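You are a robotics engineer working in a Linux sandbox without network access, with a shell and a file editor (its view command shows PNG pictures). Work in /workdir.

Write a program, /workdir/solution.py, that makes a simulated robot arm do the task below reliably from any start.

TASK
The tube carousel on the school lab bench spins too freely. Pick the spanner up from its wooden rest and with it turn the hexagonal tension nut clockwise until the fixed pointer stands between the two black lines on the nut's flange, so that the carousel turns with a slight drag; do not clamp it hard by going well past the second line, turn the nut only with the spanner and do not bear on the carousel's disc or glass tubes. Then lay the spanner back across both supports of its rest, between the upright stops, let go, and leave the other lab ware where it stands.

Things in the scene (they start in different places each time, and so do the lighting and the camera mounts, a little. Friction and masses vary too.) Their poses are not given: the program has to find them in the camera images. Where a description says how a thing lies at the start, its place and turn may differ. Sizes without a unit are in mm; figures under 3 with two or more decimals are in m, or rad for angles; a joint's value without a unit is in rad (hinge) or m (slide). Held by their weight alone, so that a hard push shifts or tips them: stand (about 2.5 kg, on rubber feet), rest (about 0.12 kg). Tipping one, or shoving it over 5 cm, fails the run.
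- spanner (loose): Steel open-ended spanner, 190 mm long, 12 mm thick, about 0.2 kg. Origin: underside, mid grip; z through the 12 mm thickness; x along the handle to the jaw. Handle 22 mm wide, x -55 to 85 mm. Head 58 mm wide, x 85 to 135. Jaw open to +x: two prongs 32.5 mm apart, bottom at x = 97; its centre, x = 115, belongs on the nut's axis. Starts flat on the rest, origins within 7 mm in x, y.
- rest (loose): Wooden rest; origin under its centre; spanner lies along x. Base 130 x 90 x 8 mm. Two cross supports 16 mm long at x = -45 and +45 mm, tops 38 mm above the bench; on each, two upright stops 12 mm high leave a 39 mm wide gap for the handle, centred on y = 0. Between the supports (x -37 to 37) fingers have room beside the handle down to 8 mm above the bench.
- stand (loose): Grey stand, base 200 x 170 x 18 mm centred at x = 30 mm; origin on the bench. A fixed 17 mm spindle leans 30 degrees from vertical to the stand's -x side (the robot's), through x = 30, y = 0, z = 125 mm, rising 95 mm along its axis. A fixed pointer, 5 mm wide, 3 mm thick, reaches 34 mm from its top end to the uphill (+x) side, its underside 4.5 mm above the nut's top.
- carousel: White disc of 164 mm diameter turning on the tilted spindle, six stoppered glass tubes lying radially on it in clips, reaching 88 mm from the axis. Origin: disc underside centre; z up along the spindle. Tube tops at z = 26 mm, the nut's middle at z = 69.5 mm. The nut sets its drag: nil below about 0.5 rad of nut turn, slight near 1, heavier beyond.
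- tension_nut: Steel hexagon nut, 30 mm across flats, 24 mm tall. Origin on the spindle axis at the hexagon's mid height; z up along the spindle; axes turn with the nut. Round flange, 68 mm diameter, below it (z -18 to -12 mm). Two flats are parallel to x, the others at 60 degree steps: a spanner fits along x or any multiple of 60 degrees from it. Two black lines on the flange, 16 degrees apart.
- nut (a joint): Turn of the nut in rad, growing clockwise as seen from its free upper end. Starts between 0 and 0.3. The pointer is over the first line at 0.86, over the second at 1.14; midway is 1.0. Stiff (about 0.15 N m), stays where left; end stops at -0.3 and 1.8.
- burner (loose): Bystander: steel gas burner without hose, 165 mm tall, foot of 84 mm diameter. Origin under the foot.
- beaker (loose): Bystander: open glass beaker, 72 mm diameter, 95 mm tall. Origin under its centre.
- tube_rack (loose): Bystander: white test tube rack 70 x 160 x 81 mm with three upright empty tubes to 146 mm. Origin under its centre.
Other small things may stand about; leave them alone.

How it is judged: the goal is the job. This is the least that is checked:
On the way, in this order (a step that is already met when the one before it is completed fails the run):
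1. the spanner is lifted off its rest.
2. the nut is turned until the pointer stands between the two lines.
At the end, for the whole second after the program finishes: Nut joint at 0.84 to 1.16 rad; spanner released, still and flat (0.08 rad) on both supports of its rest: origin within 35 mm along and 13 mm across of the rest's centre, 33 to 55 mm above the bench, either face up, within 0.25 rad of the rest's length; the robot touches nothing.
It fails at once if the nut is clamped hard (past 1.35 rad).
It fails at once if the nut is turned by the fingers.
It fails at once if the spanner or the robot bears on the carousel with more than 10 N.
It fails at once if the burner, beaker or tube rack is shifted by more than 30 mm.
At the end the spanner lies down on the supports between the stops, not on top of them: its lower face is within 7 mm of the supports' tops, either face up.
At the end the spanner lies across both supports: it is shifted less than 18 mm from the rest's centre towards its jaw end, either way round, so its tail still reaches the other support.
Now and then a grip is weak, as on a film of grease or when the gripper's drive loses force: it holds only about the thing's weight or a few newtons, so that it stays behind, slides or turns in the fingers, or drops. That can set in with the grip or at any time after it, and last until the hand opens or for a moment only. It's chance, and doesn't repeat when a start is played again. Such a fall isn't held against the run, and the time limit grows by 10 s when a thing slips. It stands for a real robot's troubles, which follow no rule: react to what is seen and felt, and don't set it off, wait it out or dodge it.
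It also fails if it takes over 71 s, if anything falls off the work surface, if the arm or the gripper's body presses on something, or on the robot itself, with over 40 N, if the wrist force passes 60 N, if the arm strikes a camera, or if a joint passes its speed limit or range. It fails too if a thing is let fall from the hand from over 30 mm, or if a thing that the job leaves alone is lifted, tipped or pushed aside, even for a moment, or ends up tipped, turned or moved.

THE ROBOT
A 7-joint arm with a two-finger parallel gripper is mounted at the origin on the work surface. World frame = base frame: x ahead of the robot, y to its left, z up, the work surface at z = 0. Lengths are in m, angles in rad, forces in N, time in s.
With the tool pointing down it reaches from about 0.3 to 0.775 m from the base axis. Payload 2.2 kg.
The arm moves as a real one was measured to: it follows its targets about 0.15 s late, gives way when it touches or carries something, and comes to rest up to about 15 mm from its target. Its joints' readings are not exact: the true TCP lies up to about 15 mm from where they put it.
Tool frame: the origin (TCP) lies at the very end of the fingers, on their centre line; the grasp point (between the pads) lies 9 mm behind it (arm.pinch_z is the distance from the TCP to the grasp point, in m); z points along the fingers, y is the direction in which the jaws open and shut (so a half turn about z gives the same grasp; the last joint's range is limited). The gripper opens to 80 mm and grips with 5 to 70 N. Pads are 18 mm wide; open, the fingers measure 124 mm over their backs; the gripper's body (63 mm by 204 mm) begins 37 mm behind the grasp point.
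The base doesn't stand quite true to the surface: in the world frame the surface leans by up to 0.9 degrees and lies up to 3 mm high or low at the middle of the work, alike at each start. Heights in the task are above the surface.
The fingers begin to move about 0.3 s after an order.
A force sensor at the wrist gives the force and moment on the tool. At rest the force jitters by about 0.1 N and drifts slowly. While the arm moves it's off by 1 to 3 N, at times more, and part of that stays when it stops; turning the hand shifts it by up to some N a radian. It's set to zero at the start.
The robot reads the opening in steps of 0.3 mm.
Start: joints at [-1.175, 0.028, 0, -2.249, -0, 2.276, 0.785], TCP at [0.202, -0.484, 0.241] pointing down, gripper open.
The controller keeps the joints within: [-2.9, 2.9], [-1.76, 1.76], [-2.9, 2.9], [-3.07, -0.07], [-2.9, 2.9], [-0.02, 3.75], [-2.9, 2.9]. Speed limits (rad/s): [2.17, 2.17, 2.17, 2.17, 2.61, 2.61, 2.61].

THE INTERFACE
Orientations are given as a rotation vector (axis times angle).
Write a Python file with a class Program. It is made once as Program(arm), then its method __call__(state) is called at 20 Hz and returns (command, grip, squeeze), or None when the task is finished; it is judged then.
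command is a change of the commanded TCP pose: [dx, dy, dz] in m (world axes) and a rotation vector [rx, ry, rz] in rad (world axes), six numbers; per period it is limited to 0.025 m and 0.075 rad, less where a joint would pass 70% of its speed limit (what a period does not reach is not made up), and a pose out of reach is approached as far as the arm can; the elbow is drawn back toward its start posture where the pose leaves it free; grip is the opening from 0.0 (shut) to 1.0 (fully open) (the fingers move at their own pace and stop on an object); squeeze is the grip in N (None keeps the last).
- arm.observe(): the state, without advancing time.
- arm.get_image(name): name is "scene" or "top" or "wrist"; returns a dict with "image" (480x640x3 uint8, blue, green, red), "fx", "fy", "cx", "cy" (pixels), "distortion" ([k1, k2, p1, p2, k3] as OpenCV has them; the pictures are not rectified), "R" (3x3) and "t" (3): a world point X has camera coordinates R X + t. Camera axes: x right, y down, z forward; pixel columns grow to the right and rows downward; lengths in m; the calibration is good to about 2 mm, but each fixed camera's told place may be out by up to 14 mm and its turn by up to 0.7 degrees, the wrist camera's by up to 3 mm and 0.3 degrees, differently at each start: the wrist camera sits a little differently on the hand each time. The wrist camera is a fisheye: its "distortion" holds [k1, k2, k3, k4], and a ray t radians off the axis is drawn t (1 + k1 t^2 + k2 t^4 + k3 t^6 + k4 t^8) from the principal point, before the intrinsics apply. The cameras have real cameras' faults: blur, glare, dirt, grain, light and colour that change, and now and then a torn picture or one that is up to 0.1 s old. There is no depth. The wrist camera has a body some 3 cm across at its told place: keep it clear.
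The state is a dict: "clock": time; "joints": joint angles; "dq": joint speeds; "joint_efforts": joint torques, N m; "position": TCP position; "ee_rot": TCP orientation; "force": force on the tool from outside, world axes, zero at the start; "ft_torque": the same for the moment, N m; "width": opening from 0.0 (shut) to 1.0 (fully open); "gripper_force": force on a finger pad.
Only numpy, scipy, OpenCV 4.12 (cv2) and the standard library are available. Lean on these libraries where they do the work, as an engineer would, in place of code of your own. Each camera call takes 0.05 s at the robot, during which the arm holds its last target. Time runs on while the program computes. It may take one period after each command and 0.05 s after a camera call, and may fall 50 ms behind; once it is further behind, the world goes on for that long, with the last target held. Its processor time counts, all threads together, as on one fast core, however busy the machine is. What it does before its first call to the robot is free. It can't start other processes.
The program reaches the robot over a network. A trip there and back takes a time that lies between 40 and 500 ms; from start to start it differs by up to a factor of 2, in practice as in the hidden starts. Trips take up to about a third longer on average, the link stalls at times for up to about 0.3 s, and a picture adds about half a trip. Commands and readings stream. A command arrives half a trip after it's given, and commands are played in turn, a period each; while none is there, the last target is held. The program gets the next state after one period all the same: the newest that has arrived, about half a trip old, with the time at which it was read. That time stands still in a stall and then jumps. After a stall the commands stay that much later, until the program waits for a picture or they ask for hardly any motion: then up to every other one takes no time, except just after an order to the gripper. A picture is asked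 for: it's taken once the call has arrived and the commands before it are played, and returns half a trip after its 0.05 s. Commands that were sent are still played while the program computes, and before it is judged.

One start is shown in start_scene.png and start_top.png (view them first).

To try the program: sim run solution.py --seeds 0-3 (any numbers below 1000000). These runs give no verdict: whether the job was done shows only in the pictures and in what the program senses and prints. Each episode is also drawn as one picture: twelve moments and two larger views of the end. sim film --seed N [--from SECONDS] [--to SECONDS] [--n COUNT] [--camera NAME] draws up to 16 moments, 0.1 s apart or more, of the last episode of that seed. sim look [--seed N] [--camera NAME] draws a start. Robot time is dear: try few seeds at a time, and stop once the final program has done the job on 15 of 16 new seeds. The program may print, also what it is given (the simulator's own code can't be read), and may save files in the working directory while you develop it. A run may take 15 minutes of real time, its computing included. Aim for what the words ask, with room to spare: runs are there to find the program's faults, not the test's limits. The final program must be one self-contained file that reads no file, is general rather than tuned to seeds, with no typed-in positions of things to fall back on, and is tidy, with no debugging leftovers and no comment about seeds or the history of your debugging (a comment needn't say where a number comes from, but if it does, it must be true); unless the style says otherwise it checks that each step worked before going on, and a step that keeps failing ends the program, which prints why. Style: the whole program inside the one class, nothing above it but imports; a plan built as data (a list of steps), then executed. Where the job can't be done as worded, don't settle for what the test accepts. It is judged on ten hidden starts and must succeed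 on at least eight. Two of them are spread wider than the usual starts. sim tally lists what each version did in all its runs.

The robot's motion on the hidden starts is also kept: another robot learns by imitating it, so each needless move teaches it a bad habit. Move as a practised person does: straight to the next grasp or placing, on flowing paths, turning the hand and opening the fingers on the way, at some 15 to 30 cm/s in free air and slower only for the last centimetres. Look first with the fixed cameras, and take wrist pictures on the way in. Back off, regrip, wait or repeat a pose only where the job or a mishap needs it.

```bash
cd /workdir; ls -la; sim --help; sim run --help; sim film --help; sim look --help; nproc; python3 -V
```

View /workdir/start_scene.png

View /workdir/start_top.png

```text
total 568
drwxr-xr-x  3 agent agent   4096 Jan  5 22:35 .
drwxr-xr-x 23 root  root    4096 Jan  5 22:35 ..
drwxr-xr-x  2 agent agent   4096 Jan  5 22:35 pics
-rw-r--r--  1 agent agent 254025 Jan  1  1970 start_scene.png
-rw-r--r--  1 agent agent 309636 Jan  1  1970 start_top.png
usage: sim [-h] {run,look,film,tally} ...

positional arguments:
  {run,look,film,tally}

options:
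  -h, --help            show this help message and exit
usage: sim run [-h] [--seeds SEEDS] [--film] program

positional arguments:
  program

options:
  -h, --help     show this help message and exit
  --seeds SEEDS
  --film
usage: sim film [-h] [--seed SEED] [--from START] [--to STOP] [--n N]
                [--camera CAMERA]

options:
  -h, --help       show this help message and exit
  --seed SEED
  --from START
  --to STOP
  --n N
  --camera CAMERA
usage: sim look [-h] [--seed SEED] [--camera CAMERA]

options:
  -h, --help       show this help message and exit
  --seed SEED
  --camera CAMERA
4
Python 3.13.15
```

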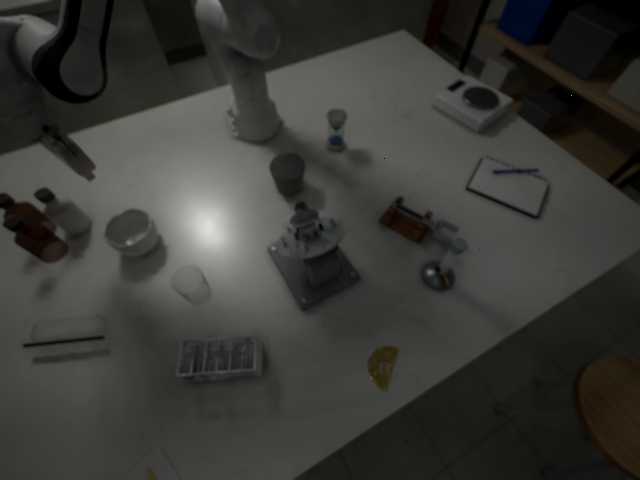

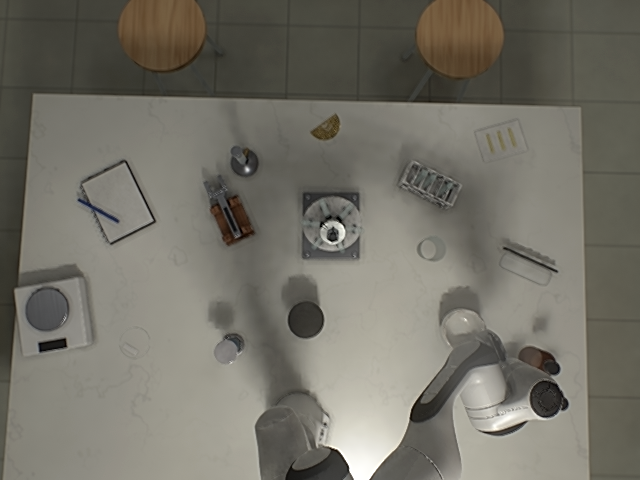

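```bash
cd /workdir; for s in 0 1 2 3 4 5 6 7; do sim look --seed $s --camera top; done; sim look --seed 0 --camera wrist; sim look --seed 1; ls pics; sim tally; python3 -c "import scipy,cv2;print(scipy.__version__,cv2.__version__); import matplotlib"
```

```text
picture: /workdir/pics/look_1.png
picture: /workdir/pics/look_2.png
picture: /workdir/pics/look_3.png
picture: /workdir/pics/look_4.png
picture: /workdir/pics/look_5.png
picture: /workdir/pics/look_6.png
picture: /workdir/pics/look_7.png
picture: /workdir/pics/look_8.png
picture: /workdir/pics/look_9.png
picture: /workdir/pics/look_10.png
look_1.png
look_10.png
look_2.png
look_3.png
look_4.png
look_5.png
look_6.png
look_7.png
look_8.png
look_9.png
no runs yet
1.16.1 4.12.0
Traceback (most recent call last):
  File "<string>", line 1, in <module>
    import scipy,cv2;print(scipy.__version__,cv2.__version__); import matplotlib
                                                               ^^^^^^^^^^^^^^^^^
ModuleNotFoundError: No module named 'matplotlib'
```

```bash
cd /workdir; python3 -c "
import cv2,numpy as np
I=[cv2.imread(f'pics/look_{i}.png') for i in range(1,10)]
print([i.shape for i in I])
cv2.imwrite('m.png',np.vstack([np.hstack(I[k:k+3]) for k in (0,3,6)]))"
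```

View /workdir/m.png

```text
[(480, 640, 3), (480, 640, 3), (480, 640, 3), (480, 640, 3), (480, 640, 3), (480, 640, 3), (480, 640, 3), (480, 640, 3), (480, 640, 3)]
```

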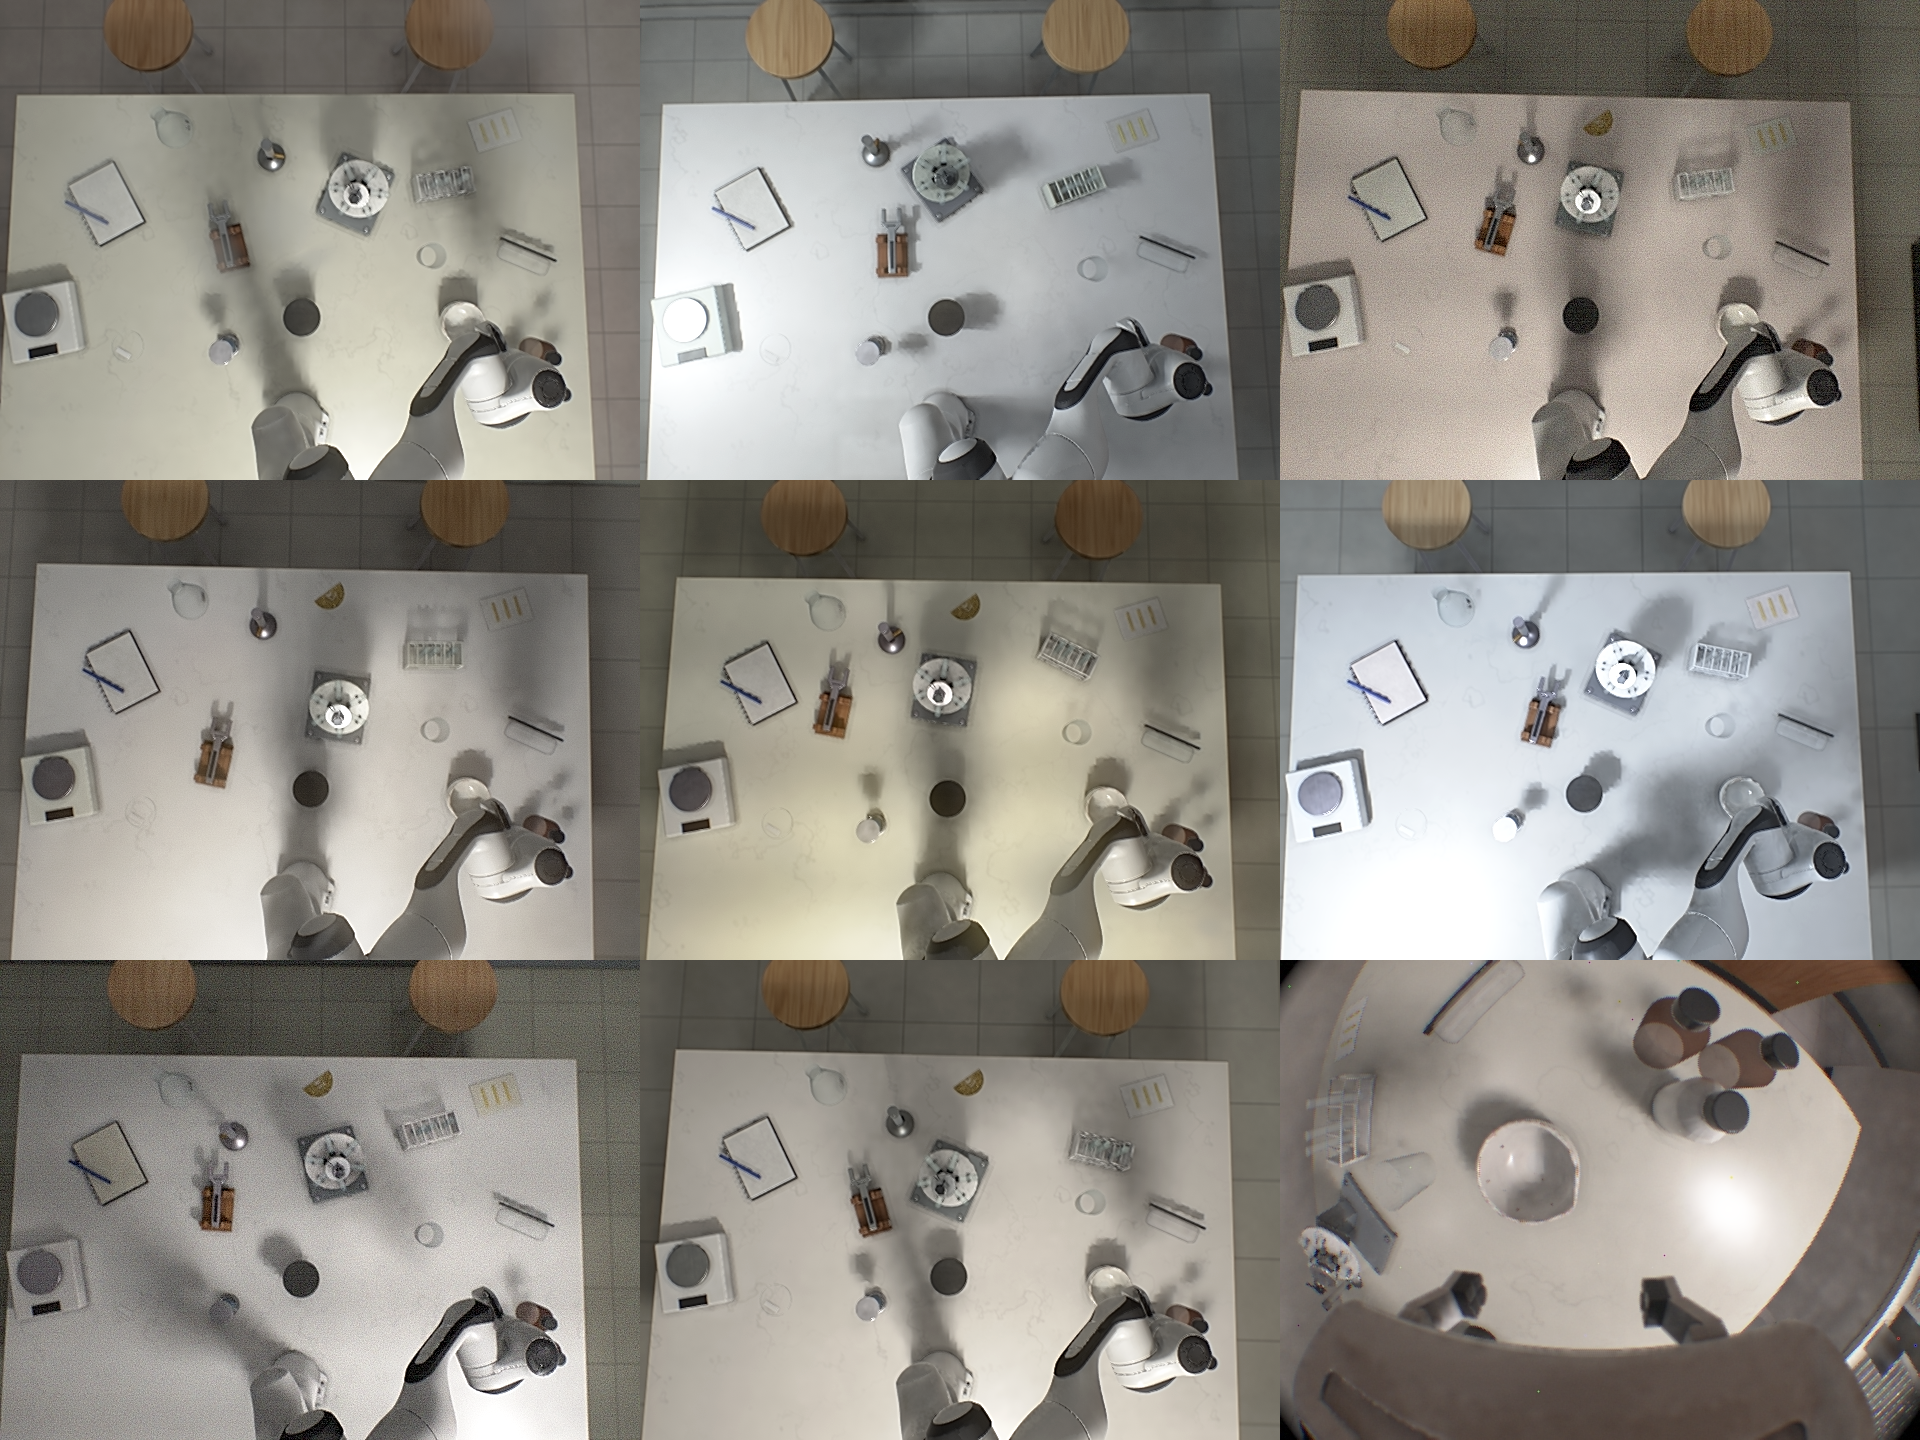

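```bash
cd /workdir; mkdir -p d; cat > p0.py <<'E'
import numpy as np, pickle, time, os
class Program:
    def __init__(s, arm):
        s.arm=arm
        print([a for a in dir(arm) if a[0]!='_'], arm.pinch_z)
        st=arm.observe(); print(st)
        D={'st':st}
        for n in ('top','scene','wrist'):
            D[n]=arm.get_image(n); print(n,{k:np.round(v,4).tolist() for k,v in D[n].items() if k!='image'}, -np.array(D[n]['R']).T@D[n]['t'], arm.observe()['clock'])
        f='/workdir/d/s_%d.pkl'%time.time_ns(); print(f)
        pickle.dump(D,open(f,'wb'))
    def __call__(s,st): return None
E
time sim run p0.py --seeds 0-1; ls d pics
```

```text
seed 0: ran (1.79 s)
  peaks (forces smoothed over 0.04 s; joint_speed as a share of its limit): {'wrist_N': 0.05, 'joint_speed': 0.0}
  printed:
    ['PlanningError', 'get_image', 'observe', 'pinch_z'] 0.0088
    {'clock': 0.0, 'joints': array([-1.17510565e+00,  3.12190551e-02,  1.10992541e-04, -2.24811114e+00,
           -1.12473380e-07,  2.27635272e+00,  7.85410697e-01]), 'dq': array([-9.05969453e-04, -2.18681092e-04, -9.96339615e-04,  4.40466254e-04,
            5.65571123e-04,  1.64286468e-03,  6.43735696e-05]), 'joint_efforts': array([-4.33766520e-01, -3.02041230e+01, -3.03262931e-01,  2.12584501e+01,
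            4.69984631e-01,  2.40503226e+00, -2.85462923e-02]), 'position': array([ 0.20238694, -0.48434869,  0.23957651]), 'ee_rot': array([-2.61345341,  1.74042128,  0.00388785]), 'force': array([0., 0., 0.]), 'ft_torque': array([-0.00373422, -0.00241543, -0.00561686]), 'gripper_force': 0.0, 'width': 1.0017391304347827}
    top {'fx': 490.84, 'fy': 490.84, 'cx': 316.42, 'cy': 217.2, 'distortion': [0.0, 0.0, 0.0, 0.0, 0.0], 'R': [[-0.013, -0.9999, -0.0036], [-0.9947, 0.0133, -0.1018], [0.1018, 0.0023, -0.9948]], 't': [-0.0515, 0.5816, 1.4052]} [ 0.43474881 -0.06244246  1.45686665] 0.1333
    scene {'fx': 328.8, 'fy': 328.8, 'cx': 319.5, 'cy': 239.5, 'distortion': [-0.0076, 0.0103, 0.0, 0.0, 0.0], 'R': [[0.5055, 0.8627, 0.0151], [0.7413, -0.4252, -0.5193], [-0.4416, 0.2738, -0.8544]], 't': [-0.2405, -0.3597, 1.1421]} [ 0.89249503 -0.2581296   0.7927089 ] 0.2667
    wrist {'fx': 247.504, 'fy': 247.604, 'cx': 319.032, 'cy': 242.932, 'distortion': [-0.0203, -0.0004, -0.0002, -0.0003], 'R': [[-0.9226, -0.3857, 0.0002], [-0.36, 0.8612, 0.3588], [-0.1386, 0.331, -0.9334]], 't': [-0.021, 0.4421, 0.5263]} [ 0.21265614 -0.56302306  0.33267472] 0.45
    /workdir/d/s_1799188642938350861.pkl
seed 1: ran (1.73 s)
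  peaks (forces smoothed over 0.04 s; joint_speed as a share of its limit): {'wrist_N': 0.05, 'joint_speed': 0.0}
  printed:
    ['PlanningError', 'get_image', 'observe', 'pinch_z'] 0.0088
    {'clock': 0.0, 'joints': array([-1.17509874e+00,  3.12253839e-02,  1.01361775e-04, -2.24811801e+00,
            1.83833324e-06,  2.27637098e+00,  7.85397047e-01]), 'dq': array([-7.82373737e-04,  9.52077740e-05,  6.16206550e-04,  1.17165245e-03,
            6.71666519e-04,  1.00130642e-03,  3.06520106e-04]), 'joint_efforts': array([-4.26212880e-01, -3.01479168e+01, -2.76242535e-01,  2.13253573e+01,
            5.20052450e-01,  2.42661940e+00, -2.94263311e-02]), 'position': array([ 0.20238603, -0.48434974,  0.23957181]), 'ee_rot': array([-2.61346333,  1.74040966,  0.00388019]), 'force': array([0., 0., 0.]), 'ft_torque': array([ 0.00554278, -0.01268162,  0.00375199]), 'gripper_force': 0.0, 'width': 1.0017391304347827}
    top {'fx': 490.84, 'fy': 490.84, 'cx': 316.42, 'cy': 217.2, 'distortion': [0.0, 0.0, 0.0, 0.0, 0.0], 'R': [[-0.0197, -0.9997, -0.0132], [-0.9937, 0.021, -0.1104], [0.1106, 0.0109, -0.9938]], 't': [-0.0215, 0.568, 1.4177]} [ 0.40717159 -0.04891308  1.47129883] 0.1167
    scene {'fx': 328.8, 'fy': 328.8, 'cx': 319.5, 'cy': 239.5, 'distortion': [-0.0076, 0.0103, 0.0, 0.0, 0.0], 'R': [[0.55, 0.8349, 0.0203], [0.7017, -0.4488, -0.5534], [-0.4529, 0.3186, -0.8327]], 't': [-0.2785, -0.3422, 1.1173]} [ 0.89930862 -0.27700739  0.74666991] 0.2667
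    wrist {'fx': 247.504, 'fy': 247.604, 'cx': 319.032, 'cy': 242.932, 'distortion': [-0.0203, -0.0004, -0.0002, -0.0003], 'R': [[-0.9226, -0.3857, 0.0002], [-0.36, 0.8612, 0.3588], [-0.1386, 0.331, -0.9334]], 't': [-0.021, 0.4421, 0.5263]} [ 0.21265336 -0.56302392  0.33267464] 0.4
    /workdir/d/s_1799188642824963440.pkl
2 run
d:
s_1799188642824963440.pkl
s_1799188642938350861.pkl

pics:
look_1.png
look_10.png
look_2.png
look_3.png
look_4.png
look_5.png
look_6.png
look_7.png
look_8.png
look_9.png

real	0m3.735s
user	0m0.023s
sys	0m0.011s
```

```bash
cd /workdir; python3 -c "
import pickle,glob,numpy as np,cv2
from scipy.spatial.transform import Rotation as Ro
np.set_printoptions(precision=4,suppress=True)
for f in sorted(glob.glob('d/s_*')):
    D=pickle.load(open(f,'rb'));st=D['st'];R=Ro.from_rotvec(st['ee_rot']).as_matrix();w=D['wrist']
    print(R);print(R.T@(-np.array(w['R']).T@w['t']-st['position']));print(R.T@np.array(w['R']).T, w.keys())
I=[cv2.imread(f'pics/look_{i}.png') for i in range(1,7)]
I=[cv2.resize(i[120:320,160:420],None,fx=2.4,fy=2.4,interpolation=cv2.INTER_CUBIC) for i in I]
cv2.imwrite('m.png',np.vstack([np.hstack(I[k:k+3]) for k in (0,3)]))"
```

View /workdir/m.png

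```text
[[ 0.3855 -0.9227 -0.0011]
 [-0.9227 -0.3855  0.0027]
 [-0.003  -0.     -1.    ]]
[ 0.0763  0.0209 -0.0933]
[[ 0.0002 -0.9345 -0.356 ]
 [ 1.      0.0001  0.0003]
 [-0.0002 -0.356   0.9345]] dict_keys(['image', 'fx', 'fy', 'cx', 'cy', 'distortion', 'R', 't'])
[[ 0.3855 -0.9227 -0.0011]
 [-0.9227 -0.3855  0.0027]
 [-0.003  -0.     -1.    ]]
[ 0.0763  0.0209 -0.0933]
[[ 0.0002 -0.9345 -0.356 ]
 [ 1.      0.0001  0.0003]
 [-0.0002 -0.356   0.9345]] dict_keys(['image', 'fx', 'fy', 'cx', 'cy', 'distortion', 'R', 't'])
```

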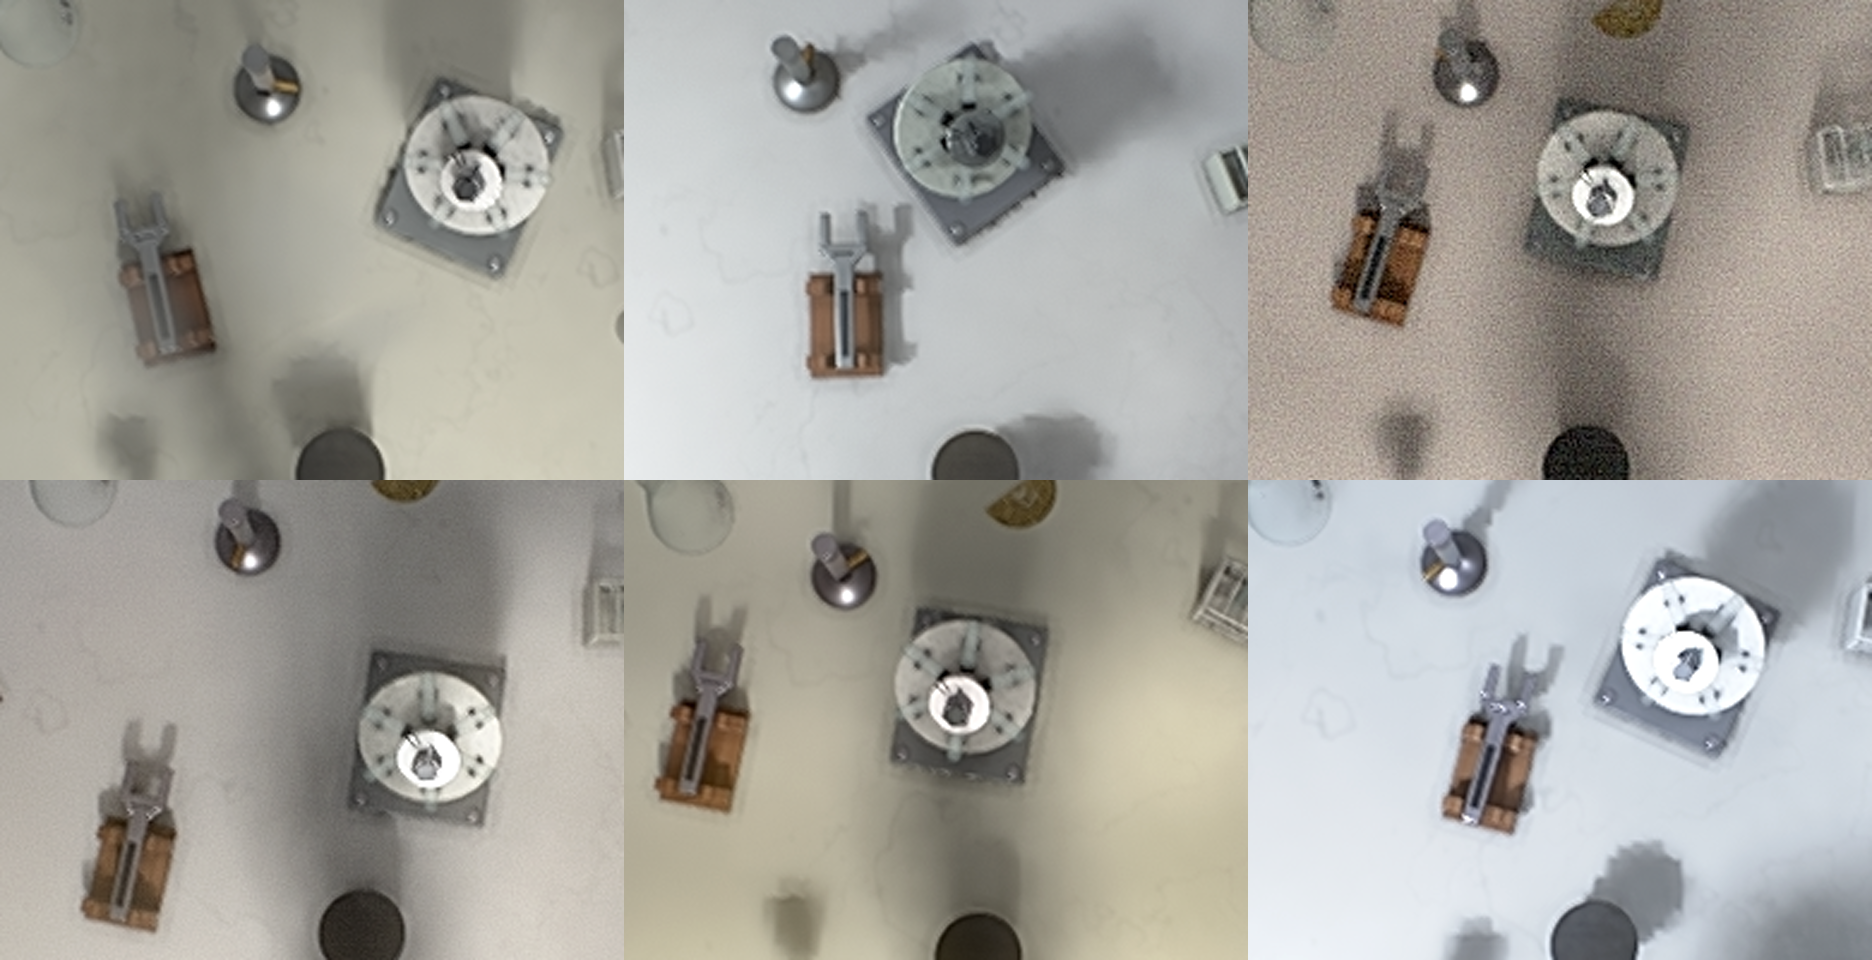

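```bash
cd /workdir; mkdir -p tops; for s in $(seq 0 59); do f=$(sim look --seed $s --camera top | cut -d' ' -f2); cp $f tops/$s.png; done; python3 -c "
import cv2,numpy as np
I=[cv2.imread(f'tops/{i}.png')[90:370,150:470] for i in range(8,38)]
cv2.imwrite('m.png',np.vstack([np.hstack(I[k:k+6]) for k in range(0,30,6)]))
import pickle,glob
I=[cv2.resize(pickle.load(open(f,'rb'))['scene']['image'][90:350,200:500],None,fx=3,fy=3,interpolation=cv2.INTER_CUBIC) for f in sorted(glob.glob('d/s_*'))]
cv2.imwrite('m2.png',np.hstack(I))"
```

View /workdir/m.png

View /workdir/m2.png

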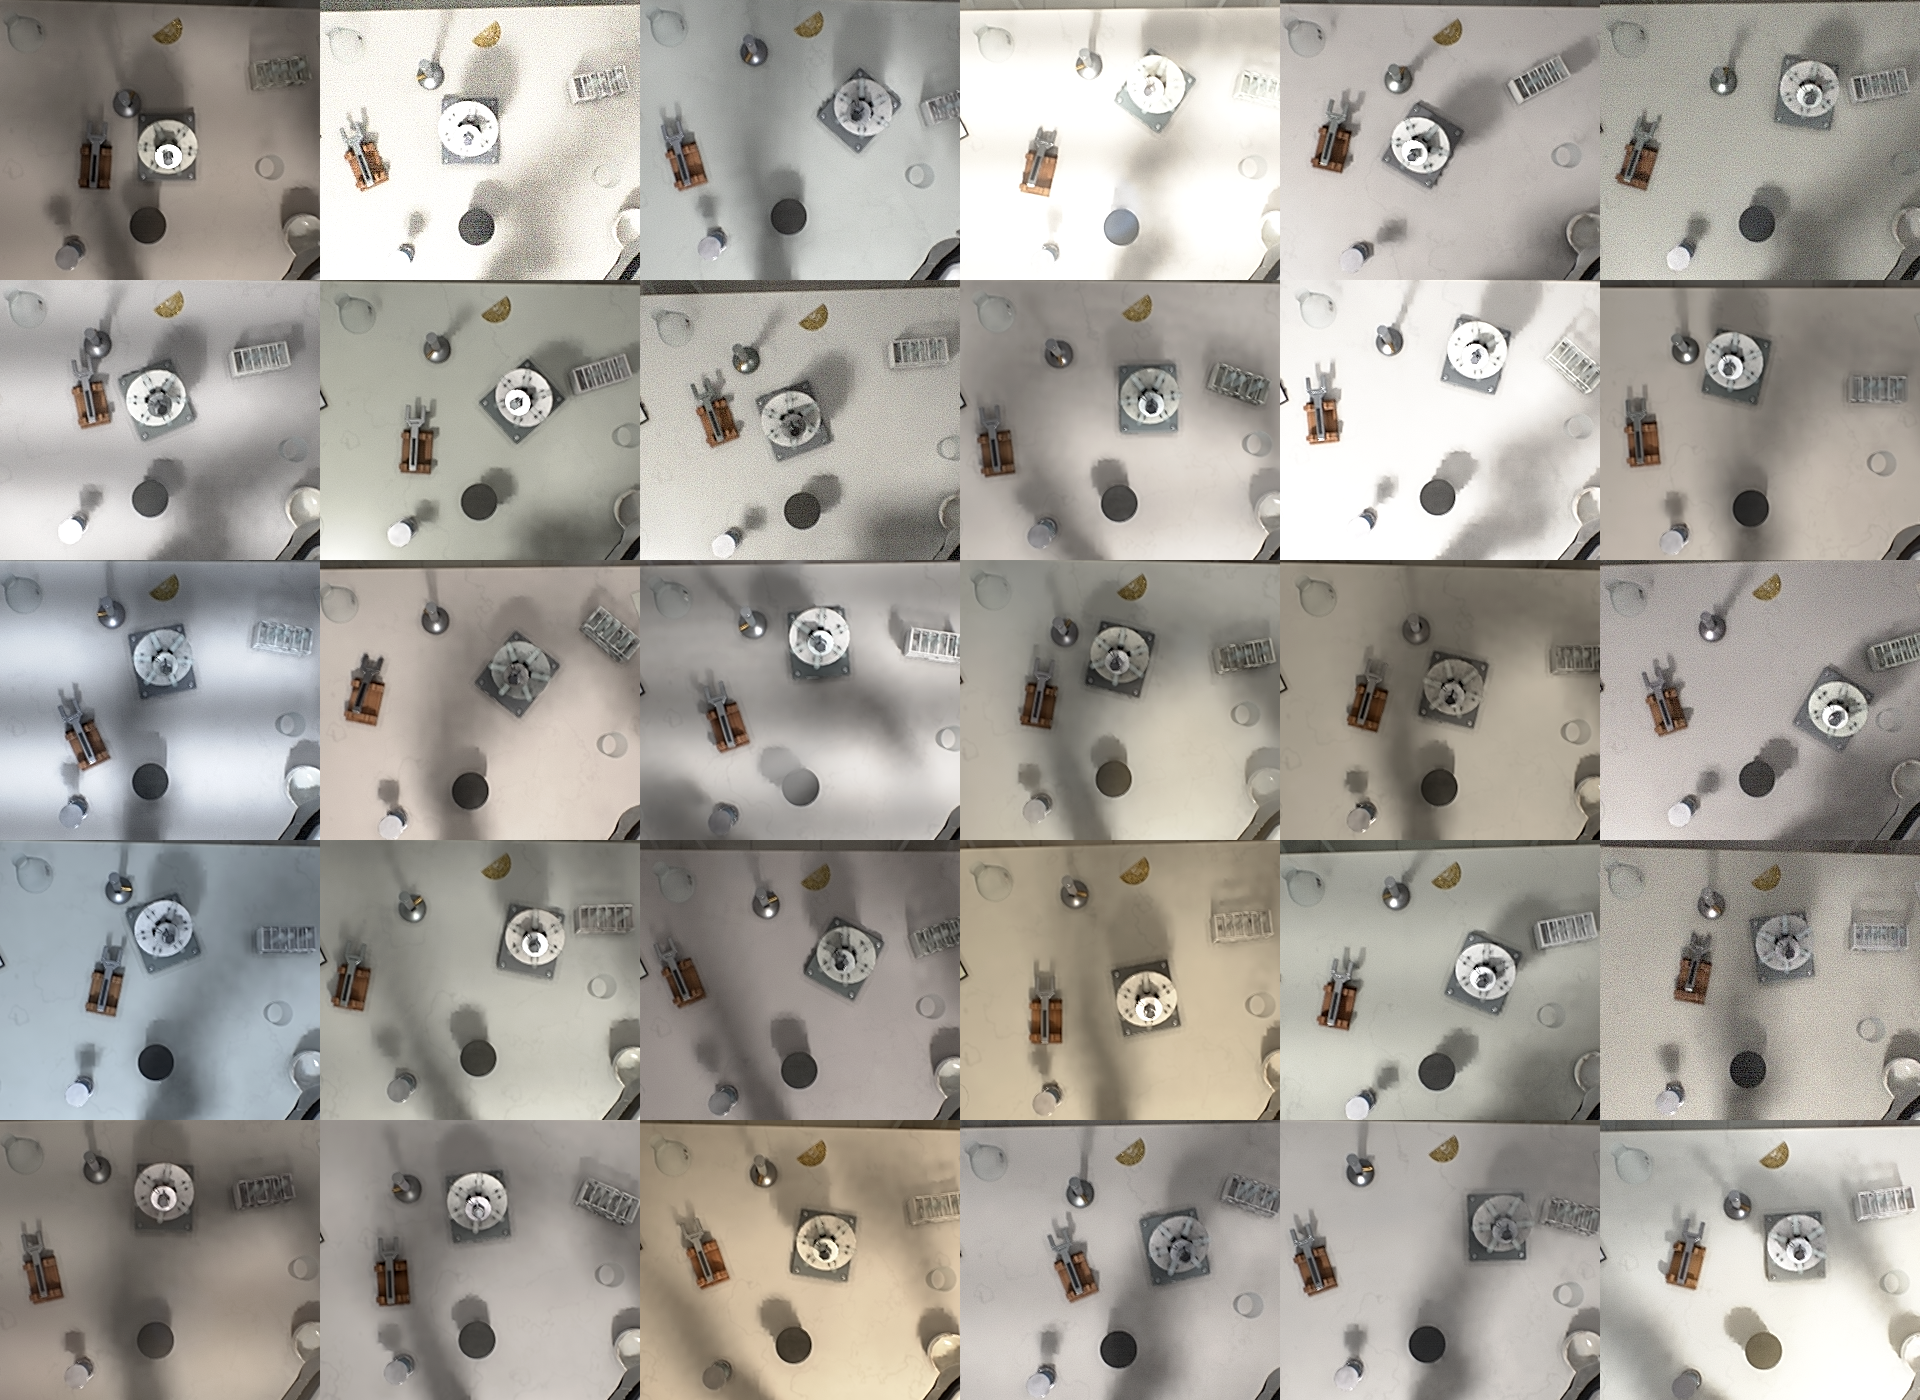

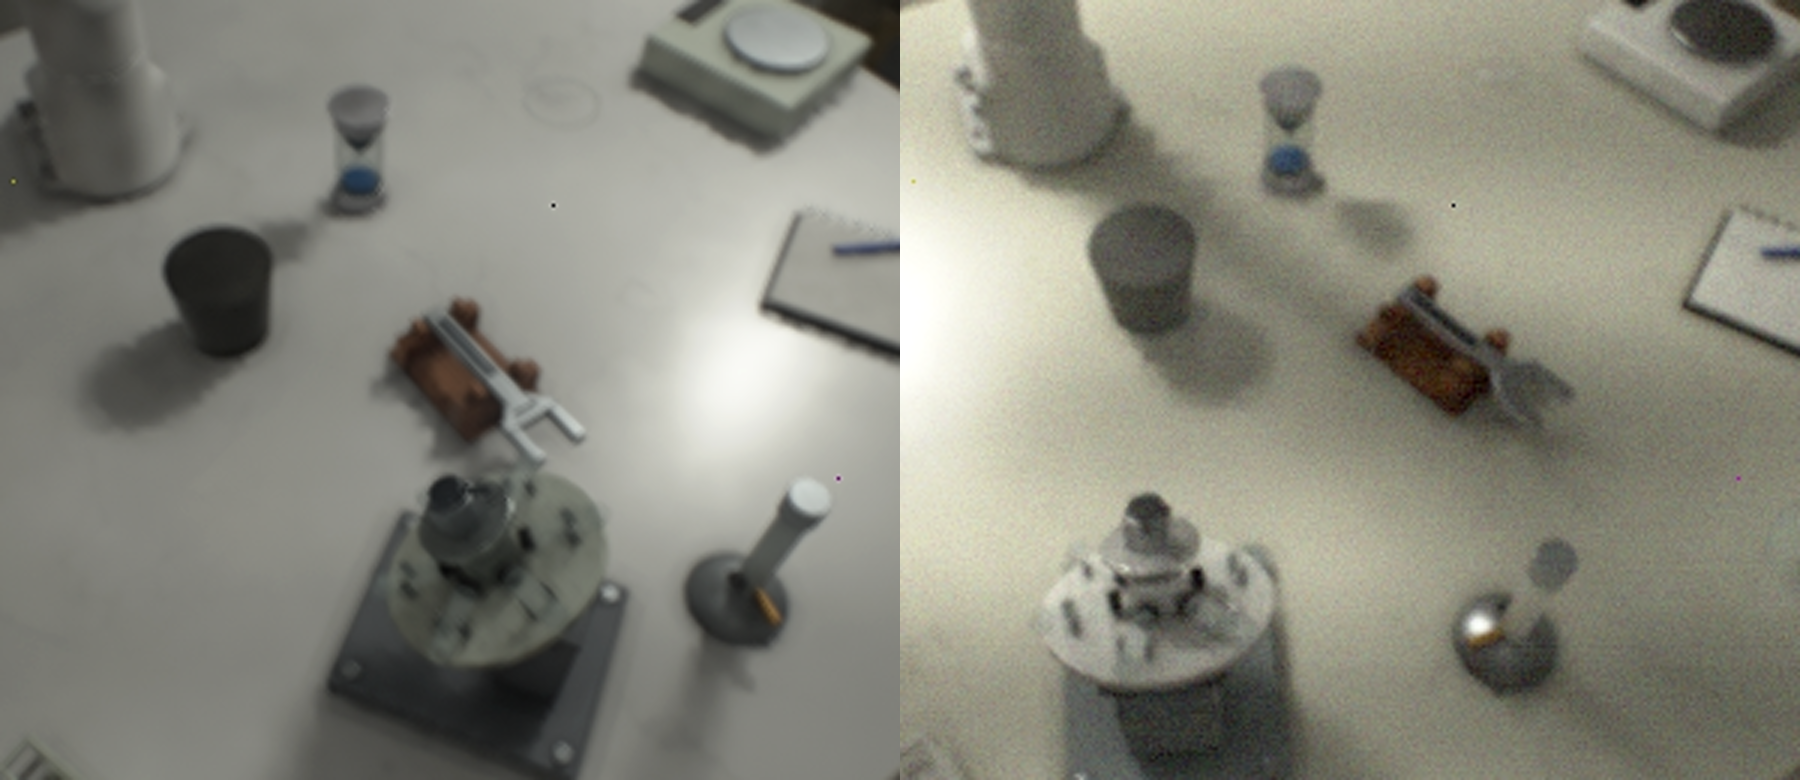

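```bash
cd /workdir; cat > vis.py <<'E'
import cv2
import numpy as np
from scipy.spatial.transform import Rotation


class Vision:
    LEAN = np.radians(30)
    NUT_ON_SPINDLE = 0.0755

    # ------------------------------------------------------------ geometry

    @staticmethod
    def pose(xyz=(0, 0, 0), rotvec=(0, 0, 0)):
        T = np.eye(4)
        T[:3, :3] = cv2.Rodrigues(np.array(rotvec, float))[0]
        T[:3, 3] = xyz
        return T

    @staticmethod
    def flat_poses(xyyaw):
        """Poses in the xy plane from rows of (x, y, yaw)."""
        x, y, yaw = np.asarray(xyyaw, float).T
        T = np.tile(np.eye(4), (len(x), 1, 1))
        T[:, 0, 0] = T[:, 1, 1] = np.cos(yaw)
        T[:, 1, 0], T[:, 0, 1] = np.sin(yaw), -np.sin(yaw)
        T[:, 0, 3], T[:, 1, 3] = x, y
        return T

    @staticmethod
    def grid(*axes):
        return np.stack(np.meshgrid(*axes, indexing="ij"), -1).reshape(-1, len(axes))

    @staticmethod
    def apply(T, points):
        return points @ np.swapaxes(T[..., :3, :3], -1, -2) + T[..., None, :3, 3]

    @staticmethod
    def line(corners, z, step):
        """Edge samples (point, tangent) along a polyline given in mm."""
        rows = []
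        for a, b in zip(np.array(corners[:-1], float), np.array(corners[1:], float)):
            length = np.linalg.norm(b - a)
            count = max(1, round(length / step))
            for f in (np.arange(count) + 0.5) / count:
                rows.append([*(a + f * (b - a)) / 1000, z / 1000, *(b - a) / length, 0])
        return np.array(rows)

    @staticmethod
    def circle(radius, z, count):
        a = (np.arange(count) + 0.5) * 2 * np.pi / count
        c, s, o = np.cos(a), np.sin(a), np.zeros(count)
        return np.column_stack([radius / 1000 * c, radius / 1000 * s, o + z / 1000, -s, c, o])

    def box(self, x0, x1, y0, y1, z, step):
        return self.line([(x0, y0), (x1, y0), (x1, y1), (x0, y1), (x0, y0)], z, step)

    def moved(self, T, edges):
        return np.hstack([self.apply(T, edges[:, :3]), edges[:, 3:6] @ T[:3, :3].T, edges[:, 6:]])

    def project(self, view, points):
        """Pixels of world points, for arrays of any leading shape."""
        c = points @ view["R"].T + view["t"]
        x, y, z = c[..., 0], c[..., 1], c[..., 2]
        k = view["distortion"]
        if len(k) == 4:
            r = np.sqrt(x * x + y * y) + 1e-9
            t = np.arctan2(r, z)
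            q = t * t
            s = t * (1 + q * (k[0] + q * (k[1] + q * (k[2] + q * k[3])))) / r
        else:
            q = (x * x + y * y) / (z * z)
            s = (1 + q * (k[0] + q * (k[1] + q * k[4]))) / z
        return np.stack([view["fx"] * s * x + view["cx"], view["fy"] * s * y + view["cy"]], -1)

    @staticmethod
    def sample(image, pixels):
        return cv2.remap(image, pixels.astype(np.float32), None, cv2.INTER_LINEAR,
                         borderMode=cv2.BORDER_REPLICATE)

    def outline(self, view, T, edges):
        """Pixels of the edge samples and their unit normals (outward for anticlockwise outlines)."""
        p = self.project(view, self.apply(T, edges[:, :3]))
        d = self.project(view, self.apply(T, edges[:, :3] + 0.001 * edges[:, 3:6])) - p
        d /= np.linalg.norm(d, axis=-1, keepdims=True) + 1e-9
        return p, np.stack([-d[..., 1], d[..., 0]], -1)

    @staticmethod
    def slopes(channel, blur, soft):
        """Image gradient, saturated so that faint and strong edges count nearly alike."""
        smooth = cv2.GaussianBlur(channel, (0, 0), blur)
        gx = cv2.Sobel(smooth, cv2.CV_32F, 1, 0, scale=1 / 8)
        gy = cv2.Sobel(smooth, cv2.CV_32F, 0, 1, scale=1 / 8)
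        size = cv2.magnitude(gx, gy) + soft
        return cv2.merge([gx / size, gy / size])

    def across(self, view, slopes, T, edges):
        p, n = self.outline(view, T, edges)
        g = self.sample(slopes, p)
        return g[..., 0] * n[..., 0] + g[..., 1] * n[..., 1]

    @staticmethod
    def lightness(view):
        return cv2.log(cv2.cvtColor(view["image"], cv2.COLOR_BGR2GRAY).astype(np.float32) + 15)

    @staticmethod
    def brownness(view):
        b, g, r = cv2.split(view["image"].astype(np.float32))
        return (r - g) / (r + g + 20)

    def sweep(self, view, channel, edges, soft, keep):
        """The (x, y, yaw) on the bench where an outline best encloses low values of a channel."""
        cell, half = 0.005, 34
        xs, ys = np.arange(0.2, 0.95, cell), np.arange(-0.55, 0.6, cell)
        plane = self.grid(xs, ys, edges[:1, 2]).reshape(len(xs), len(ys), 3)
        plan = self.sample(cv2.GaussianBlur(channel, (0, 0), 0.8), self.project(view, plane))
        along_y, along_x = cv2.split(self.slopes(plan, 0.8, soft))
        yaws = np.arange(-1.3, 1.31, 0.1)
        scores = []
        for yaw in yaws:
            e = self.moved(self.pose(rotvec=(0, 0, yaw)), edges)
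            kernels = np.zeros((2, 2 * half + 1, 2 * half + 1), np.float32)
            i, j = (np.round(e[:, :2] / cell).astype(int) + half).T
            kernels[0, i, j], kernels[1, i, j] = e[:, 4], -e[:, 3]
            scores.append(cv2.filter2D(along_x, -1, kernels[0]) + cv2.filter2D(along_y, -1, kernels[1]))
        scores = np.array(scores)
        k, i, j = np.unravel_index(np.argpartition(-scores.ravel(), keep)[:keep], scores.shape)
        return np.column_stack([xs[i], ys[j], yaws[k]])

    def climb(self, score, T, shift, turn, rounds):
        """Refine a pose within its own xy plane on ever finer grids."""
        steps = self.grid(*[(-1, 0, 1)] * 3) * (shift, shift, turn)
        for k in range(rounds):
            options = T @ self.flat_poses(steps * 0.7 ** k)
            values = score(options)
            T = options[np.argmax(values)]
        return T, values.max()

    def find_stand(self, view):
        light = self.lightness(view)
        slopes = self.slopes(light, 0.9, 0.04)
        base = self.box(-70, 130, -85, 85, 18, 10)
        disc = self.moved(self.nut_on_stand, self.circle(82, -64, 40))
        flange = self.moved(self.nut_on_stand, self.circle(34, -12, 20))
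        nut = self.moved(self.nut_on_stand, self.circle(16, 5, 10))

        def score(T):
            return (0.55 * self.across(view, slopes, T, base).mean(1)
                    - 0.25 * self.across(view, slopes, T, disc).mean(1)
                    + 0.1 * np.abs(self.across(view, slopes, T, flange)).mean(1)
                    + 0.1 * self.across(view, slopes, T, nut).mean(1))

        options = self.flat_poses(self.sweep(view, light, base, 0.06, 250))
        return self.climb(score, options[np.argmax(score(options))], 0.003, 0.04, 5)

    def find_rest(self, view):
        brown = self.brownness(view)
        colour, light = self.slopes(-brown, 1.0, 0.03), self.slopes(self.lightness(view), 0.8, 0.04)
        base = self.box(-65, 65, -45, 45, 8, 8)
        groove = self.box(-35, 50, -5, 5, 50, 8)

        def score(T):
            return (0.7 * self.across(view, colour, T, base).mean(1)
                    + 0.3 * self.across(view, light, T, base).mean(1))

        options = self.flat_poses(self.sweep(view, -brown, base, 0.04, 100))
        return self.climb(score, options[np.argmax(score(options))], 0.003, 0.04, 5)

    def __init__(self):
        self.nut_on_stand = self.pose((0.03, 0, 0.125), (0, -self.LEAN, 0)) @ self.pose((0, 0, self.NUT_ON_SPINDLE))
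E
cat > t_top.py <<'E'
from vis import *
import pickle,glob,time
cv2.setNumThreads(1)
V=Vision();v=pickle.load(open(sorted(glob.glob('d/s_*'))[0],'rb'))['top']
O=[]
for s in range(60):
    v['image']=cv2.imread(f'tops/{s}.png');t=time.process_time()
    S,a=V.find_stand(v);R,b=V.find_rest(v)
    print(s,S[:2,3].round(3),round(np.arctan2(S[1,0],S[0,0]),2),round(a,2),R[:2,3].round(3),round(np.arctan2(R[1,0],R[0,0]),2),round(b,2),round(time.process_time()-t,2))
    im=v['image'].copy()
    for T,e in((S,V.box(-70,130,-85,85,18,10)),(S@V.nut_on_stand,V.circle(34,-12,20)),(S@V.nut_on_stand,V.circle(82,-64,40)),(R,V.box(-65,65,-45,45,8,8))):
        for p in V.outline(v,T,e)[0].round().astype(int): im[p[1],p[0]]=(0,0,255) if T is not R else (0,255,0)
    O.append(im[120:300,170:410])
cv2.imwrite('m.png',np.vstack([np.hstack(O[k:k+8]) for k in range(0,56,8)]))
E
OMP_NUM_THREADS=1 python3 t_top.py
```

View /workdir/m.png

```text
0 [0.587 0.582] 0.49 0.31 [0.485 0.227] 0.24 0.42 0.19
1 [ 0.659 -0.01 ] 0.62 0.55 [0.461 0.161] 0.0 0.52 0.19
2 [0.601 0.577] 0.47 0.37 [0.535 0.272] -0.28 0.56 0.19
3 [ 0.505 -0.09 ] -0.16 0.54 [0.38  0.275] -0.22 0.49 0.19
4 [0.565 0.01 ] -0.18 0.66 [0.527 0.339] -0.2 0.54 0.19
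5 [0.592 0.575] 0.49 0.36 [0.498 0.135] -0.27 0.52 0.19
6 [ 0.578 -0.087] 0.24 0.63 [0.482 0.265] -0.08 0.58 0.19
7 [ 0.533 -0.001] -0.42 0.55 [0.472 0.224] 0.26 0.57 0.19
8 [ 0.481 -0.033] -0.01 0.47 [0.457 0.182] -0.07 0.56 0.19
9 [0.531 0.015] -0.0 0.53 [0.464 0.327] 0.39 0.49 0.19
10 [0.631 0.573] 0.47 0.34 [0.463 0.327] 0.29 0.57 0.18
11 [ 0.655 -0.102] -0.64 0.44 [0.44  0.232] -0.22 0.49 0.19
12 [0.489 0.052] -0.55 0.58 [0.514 0.311] -0.24 0.56 0.19
13 [0.591 0.559] 0.5 0.35 [0.465 0.354] -0.3 0.53 0.19
14 [0.624 0.576] 0.47 0.36 [0.585 0.193] 0.21 0.5 0.19
15 [ 0.566 -0.118] -0.86 0.66 [0.442 0.178] -0.08 0.55 0.19
16 [ 0.502 -0.   ] 0.34 0.57 [0.532 0.235] 0.36 0.57 0.19
17 [ 0.564 -0.096] 0.0 0.5 [0.442 0.356] 0.14 0.53 0.19
18 [ 0.691 -0.116] -0.27 0.44 [0.536 0.341] 0.1 0.53 0.19
19 [0.665 0.061] -0.25 0.58 [0.469 0.338] 0.09 0.57 0.19
20 [ 0.617 -0.027] 0.19 0.44 [0.403 0.206] 0.43 0.54 0.19
21 [ 0.583 -0.109] -0.68 0.46 [0.536 0.333] -0.22 0.55 0.19
22 [0.586 0.554] 0.49 0.32 [0.458 0.204] 0.31 0.55 0.19
23 [ 0.626 -0.008] -0.28 0.57 [0.521 0.231] -0.16 0.58 0.18
24 [ 0.533 -0.046] -0.24 0.59 [0.516 0.205] -0.27 0.59 0.19
25 [ 0.473 -0.213] -0.54 0.59 [0.505 0.268] 0.31 0.51 0.19
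26 [ 0.641 -0.035] 0.38 0.47 [0.498 0.155] -0.2 0.56 0.19
27 [ 0.615 -0.159] -0.23 0.49 [0.519 0.373] -0.17 0.56 0.19
28 [ 0.569 -0.129] -0.52 0.45 [0.533 0.336] 0.38 0.54 0.18
29 [ 0.445 -0.09 ] 0.18 0.59 [0.415 0.209] -0.01 0.56 0.18
30 [ 0.522 -0.13 ] -0.4 0.53 [0.461 0.295] -0.2 0.57 0.19
31 [ 0.6   -0.086] 0.14 0.5 [0.535 0.189] -0.2 0.56 0.19
32 [0.596 0.574] 0.52 0.34 [0.483 0.337] 0.22 0.54 0.19
33 [0.625 0.558] 0.45 0.35 [0.469 0.25 ] 0.07 0.59 0.19
34 [ 0.544 -0.079] -0.17 0.52 [0.529 0.265] 0.34 0.58 0.19
35 [ 0.538 -0.181] 0.2 0.52 [0.487 0.118] 0.38 0.53 0.19
36 [ 0.598 -0.185] 0.01 0.52 [0.51 0.36] 0.34 0.56 0.19
37 [ 0.543 -0.115] 0.02 0.53 [0.523 0.211] -0.25 0.56 0.18
38 [ 0.512 -0.119] 0.35 0.45 [0.492 0.11 ] 0.05 0.59 0.19
39 [0.585 0.57 ] 0.5 0.33 [0.517 0.264] -0.14 0.53 0.19
40 [ 0.544 -0.119] -0.65 0.51 [0.491 0.238] -0.05 0.57 0.19
41 [0.606 0.574] 0.49 0.34 [0.624 0.164] 0.12 0.58 0.19
42 [0.624 0.589] 0.48 0.36 [0.587 0.286] 0.25 0.51 0.2
43 [ 0.621 -0.214] -0.14 0.51 [0.512 0.129] -0.14 0.59 0.19
44 [ 0.511 -0.18 ] 0.49 0.52 [0.356 0.357] -0.03 0.47 0.19
45 [ 0.658 -0.094] 0.5 0.56 [0.558 0.198] 0.12 0.57 0.19
46 [ 0.541 -0.171] -0.36 0.49 [0.585 0.312] 0.27 0.52 0.19
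47 [0.589 0.563] 0.51 0.32 [0.549 0.188] 0.35 0.54 0.19
48 [0.618 0.553] 0.46 0.34 [0.418 0.282] 0.04 0.57 0.19
49 [ 0.502 -0.017] 0.12 0.57 [0.384 0.213] 0.44 0.57 0.19
50 [ 0.507 -0.14 ] -0.41 0.44 [0.434 0.383] -0.28 0.55 0.19
51 [ 0.593 -0.146] -0.67 0.47 [0.473 0.248] 0.21 0.58 0.19
52 [0.577 0.581] 0.5 0.34 [0.433 0.315] -0.3 0.54 0.19
53 [0.597 0.593] 0.53 0.34 [0.369 0.398] 0.23 0.51 0.18
54 [ 0.519 -0.119] 0.18 0.53 [0.364 0.27 ] -0.22 0.56 0.18
55 [ 0.596 -0.013] -0.38 0.61 [0.499 0.242] 0.39 0.56 0.18
56 [ 0.525 -0.111] 0.32 0.53 [0.469 0.248] 0.0 0.57 0.18
57 [ 0.609 -0.172] -0.14 0.57 [0.372 0.274] 0.24 0.56 0.18
58 [0.664 0.01 ] 0.07 0.46 [0.413 0.148] -0.24 0.54 0.18
59 [ 0.48  -0.083] -0.2 0.52 [0.575 0.13 ] 0.38 0.55 0.19
```

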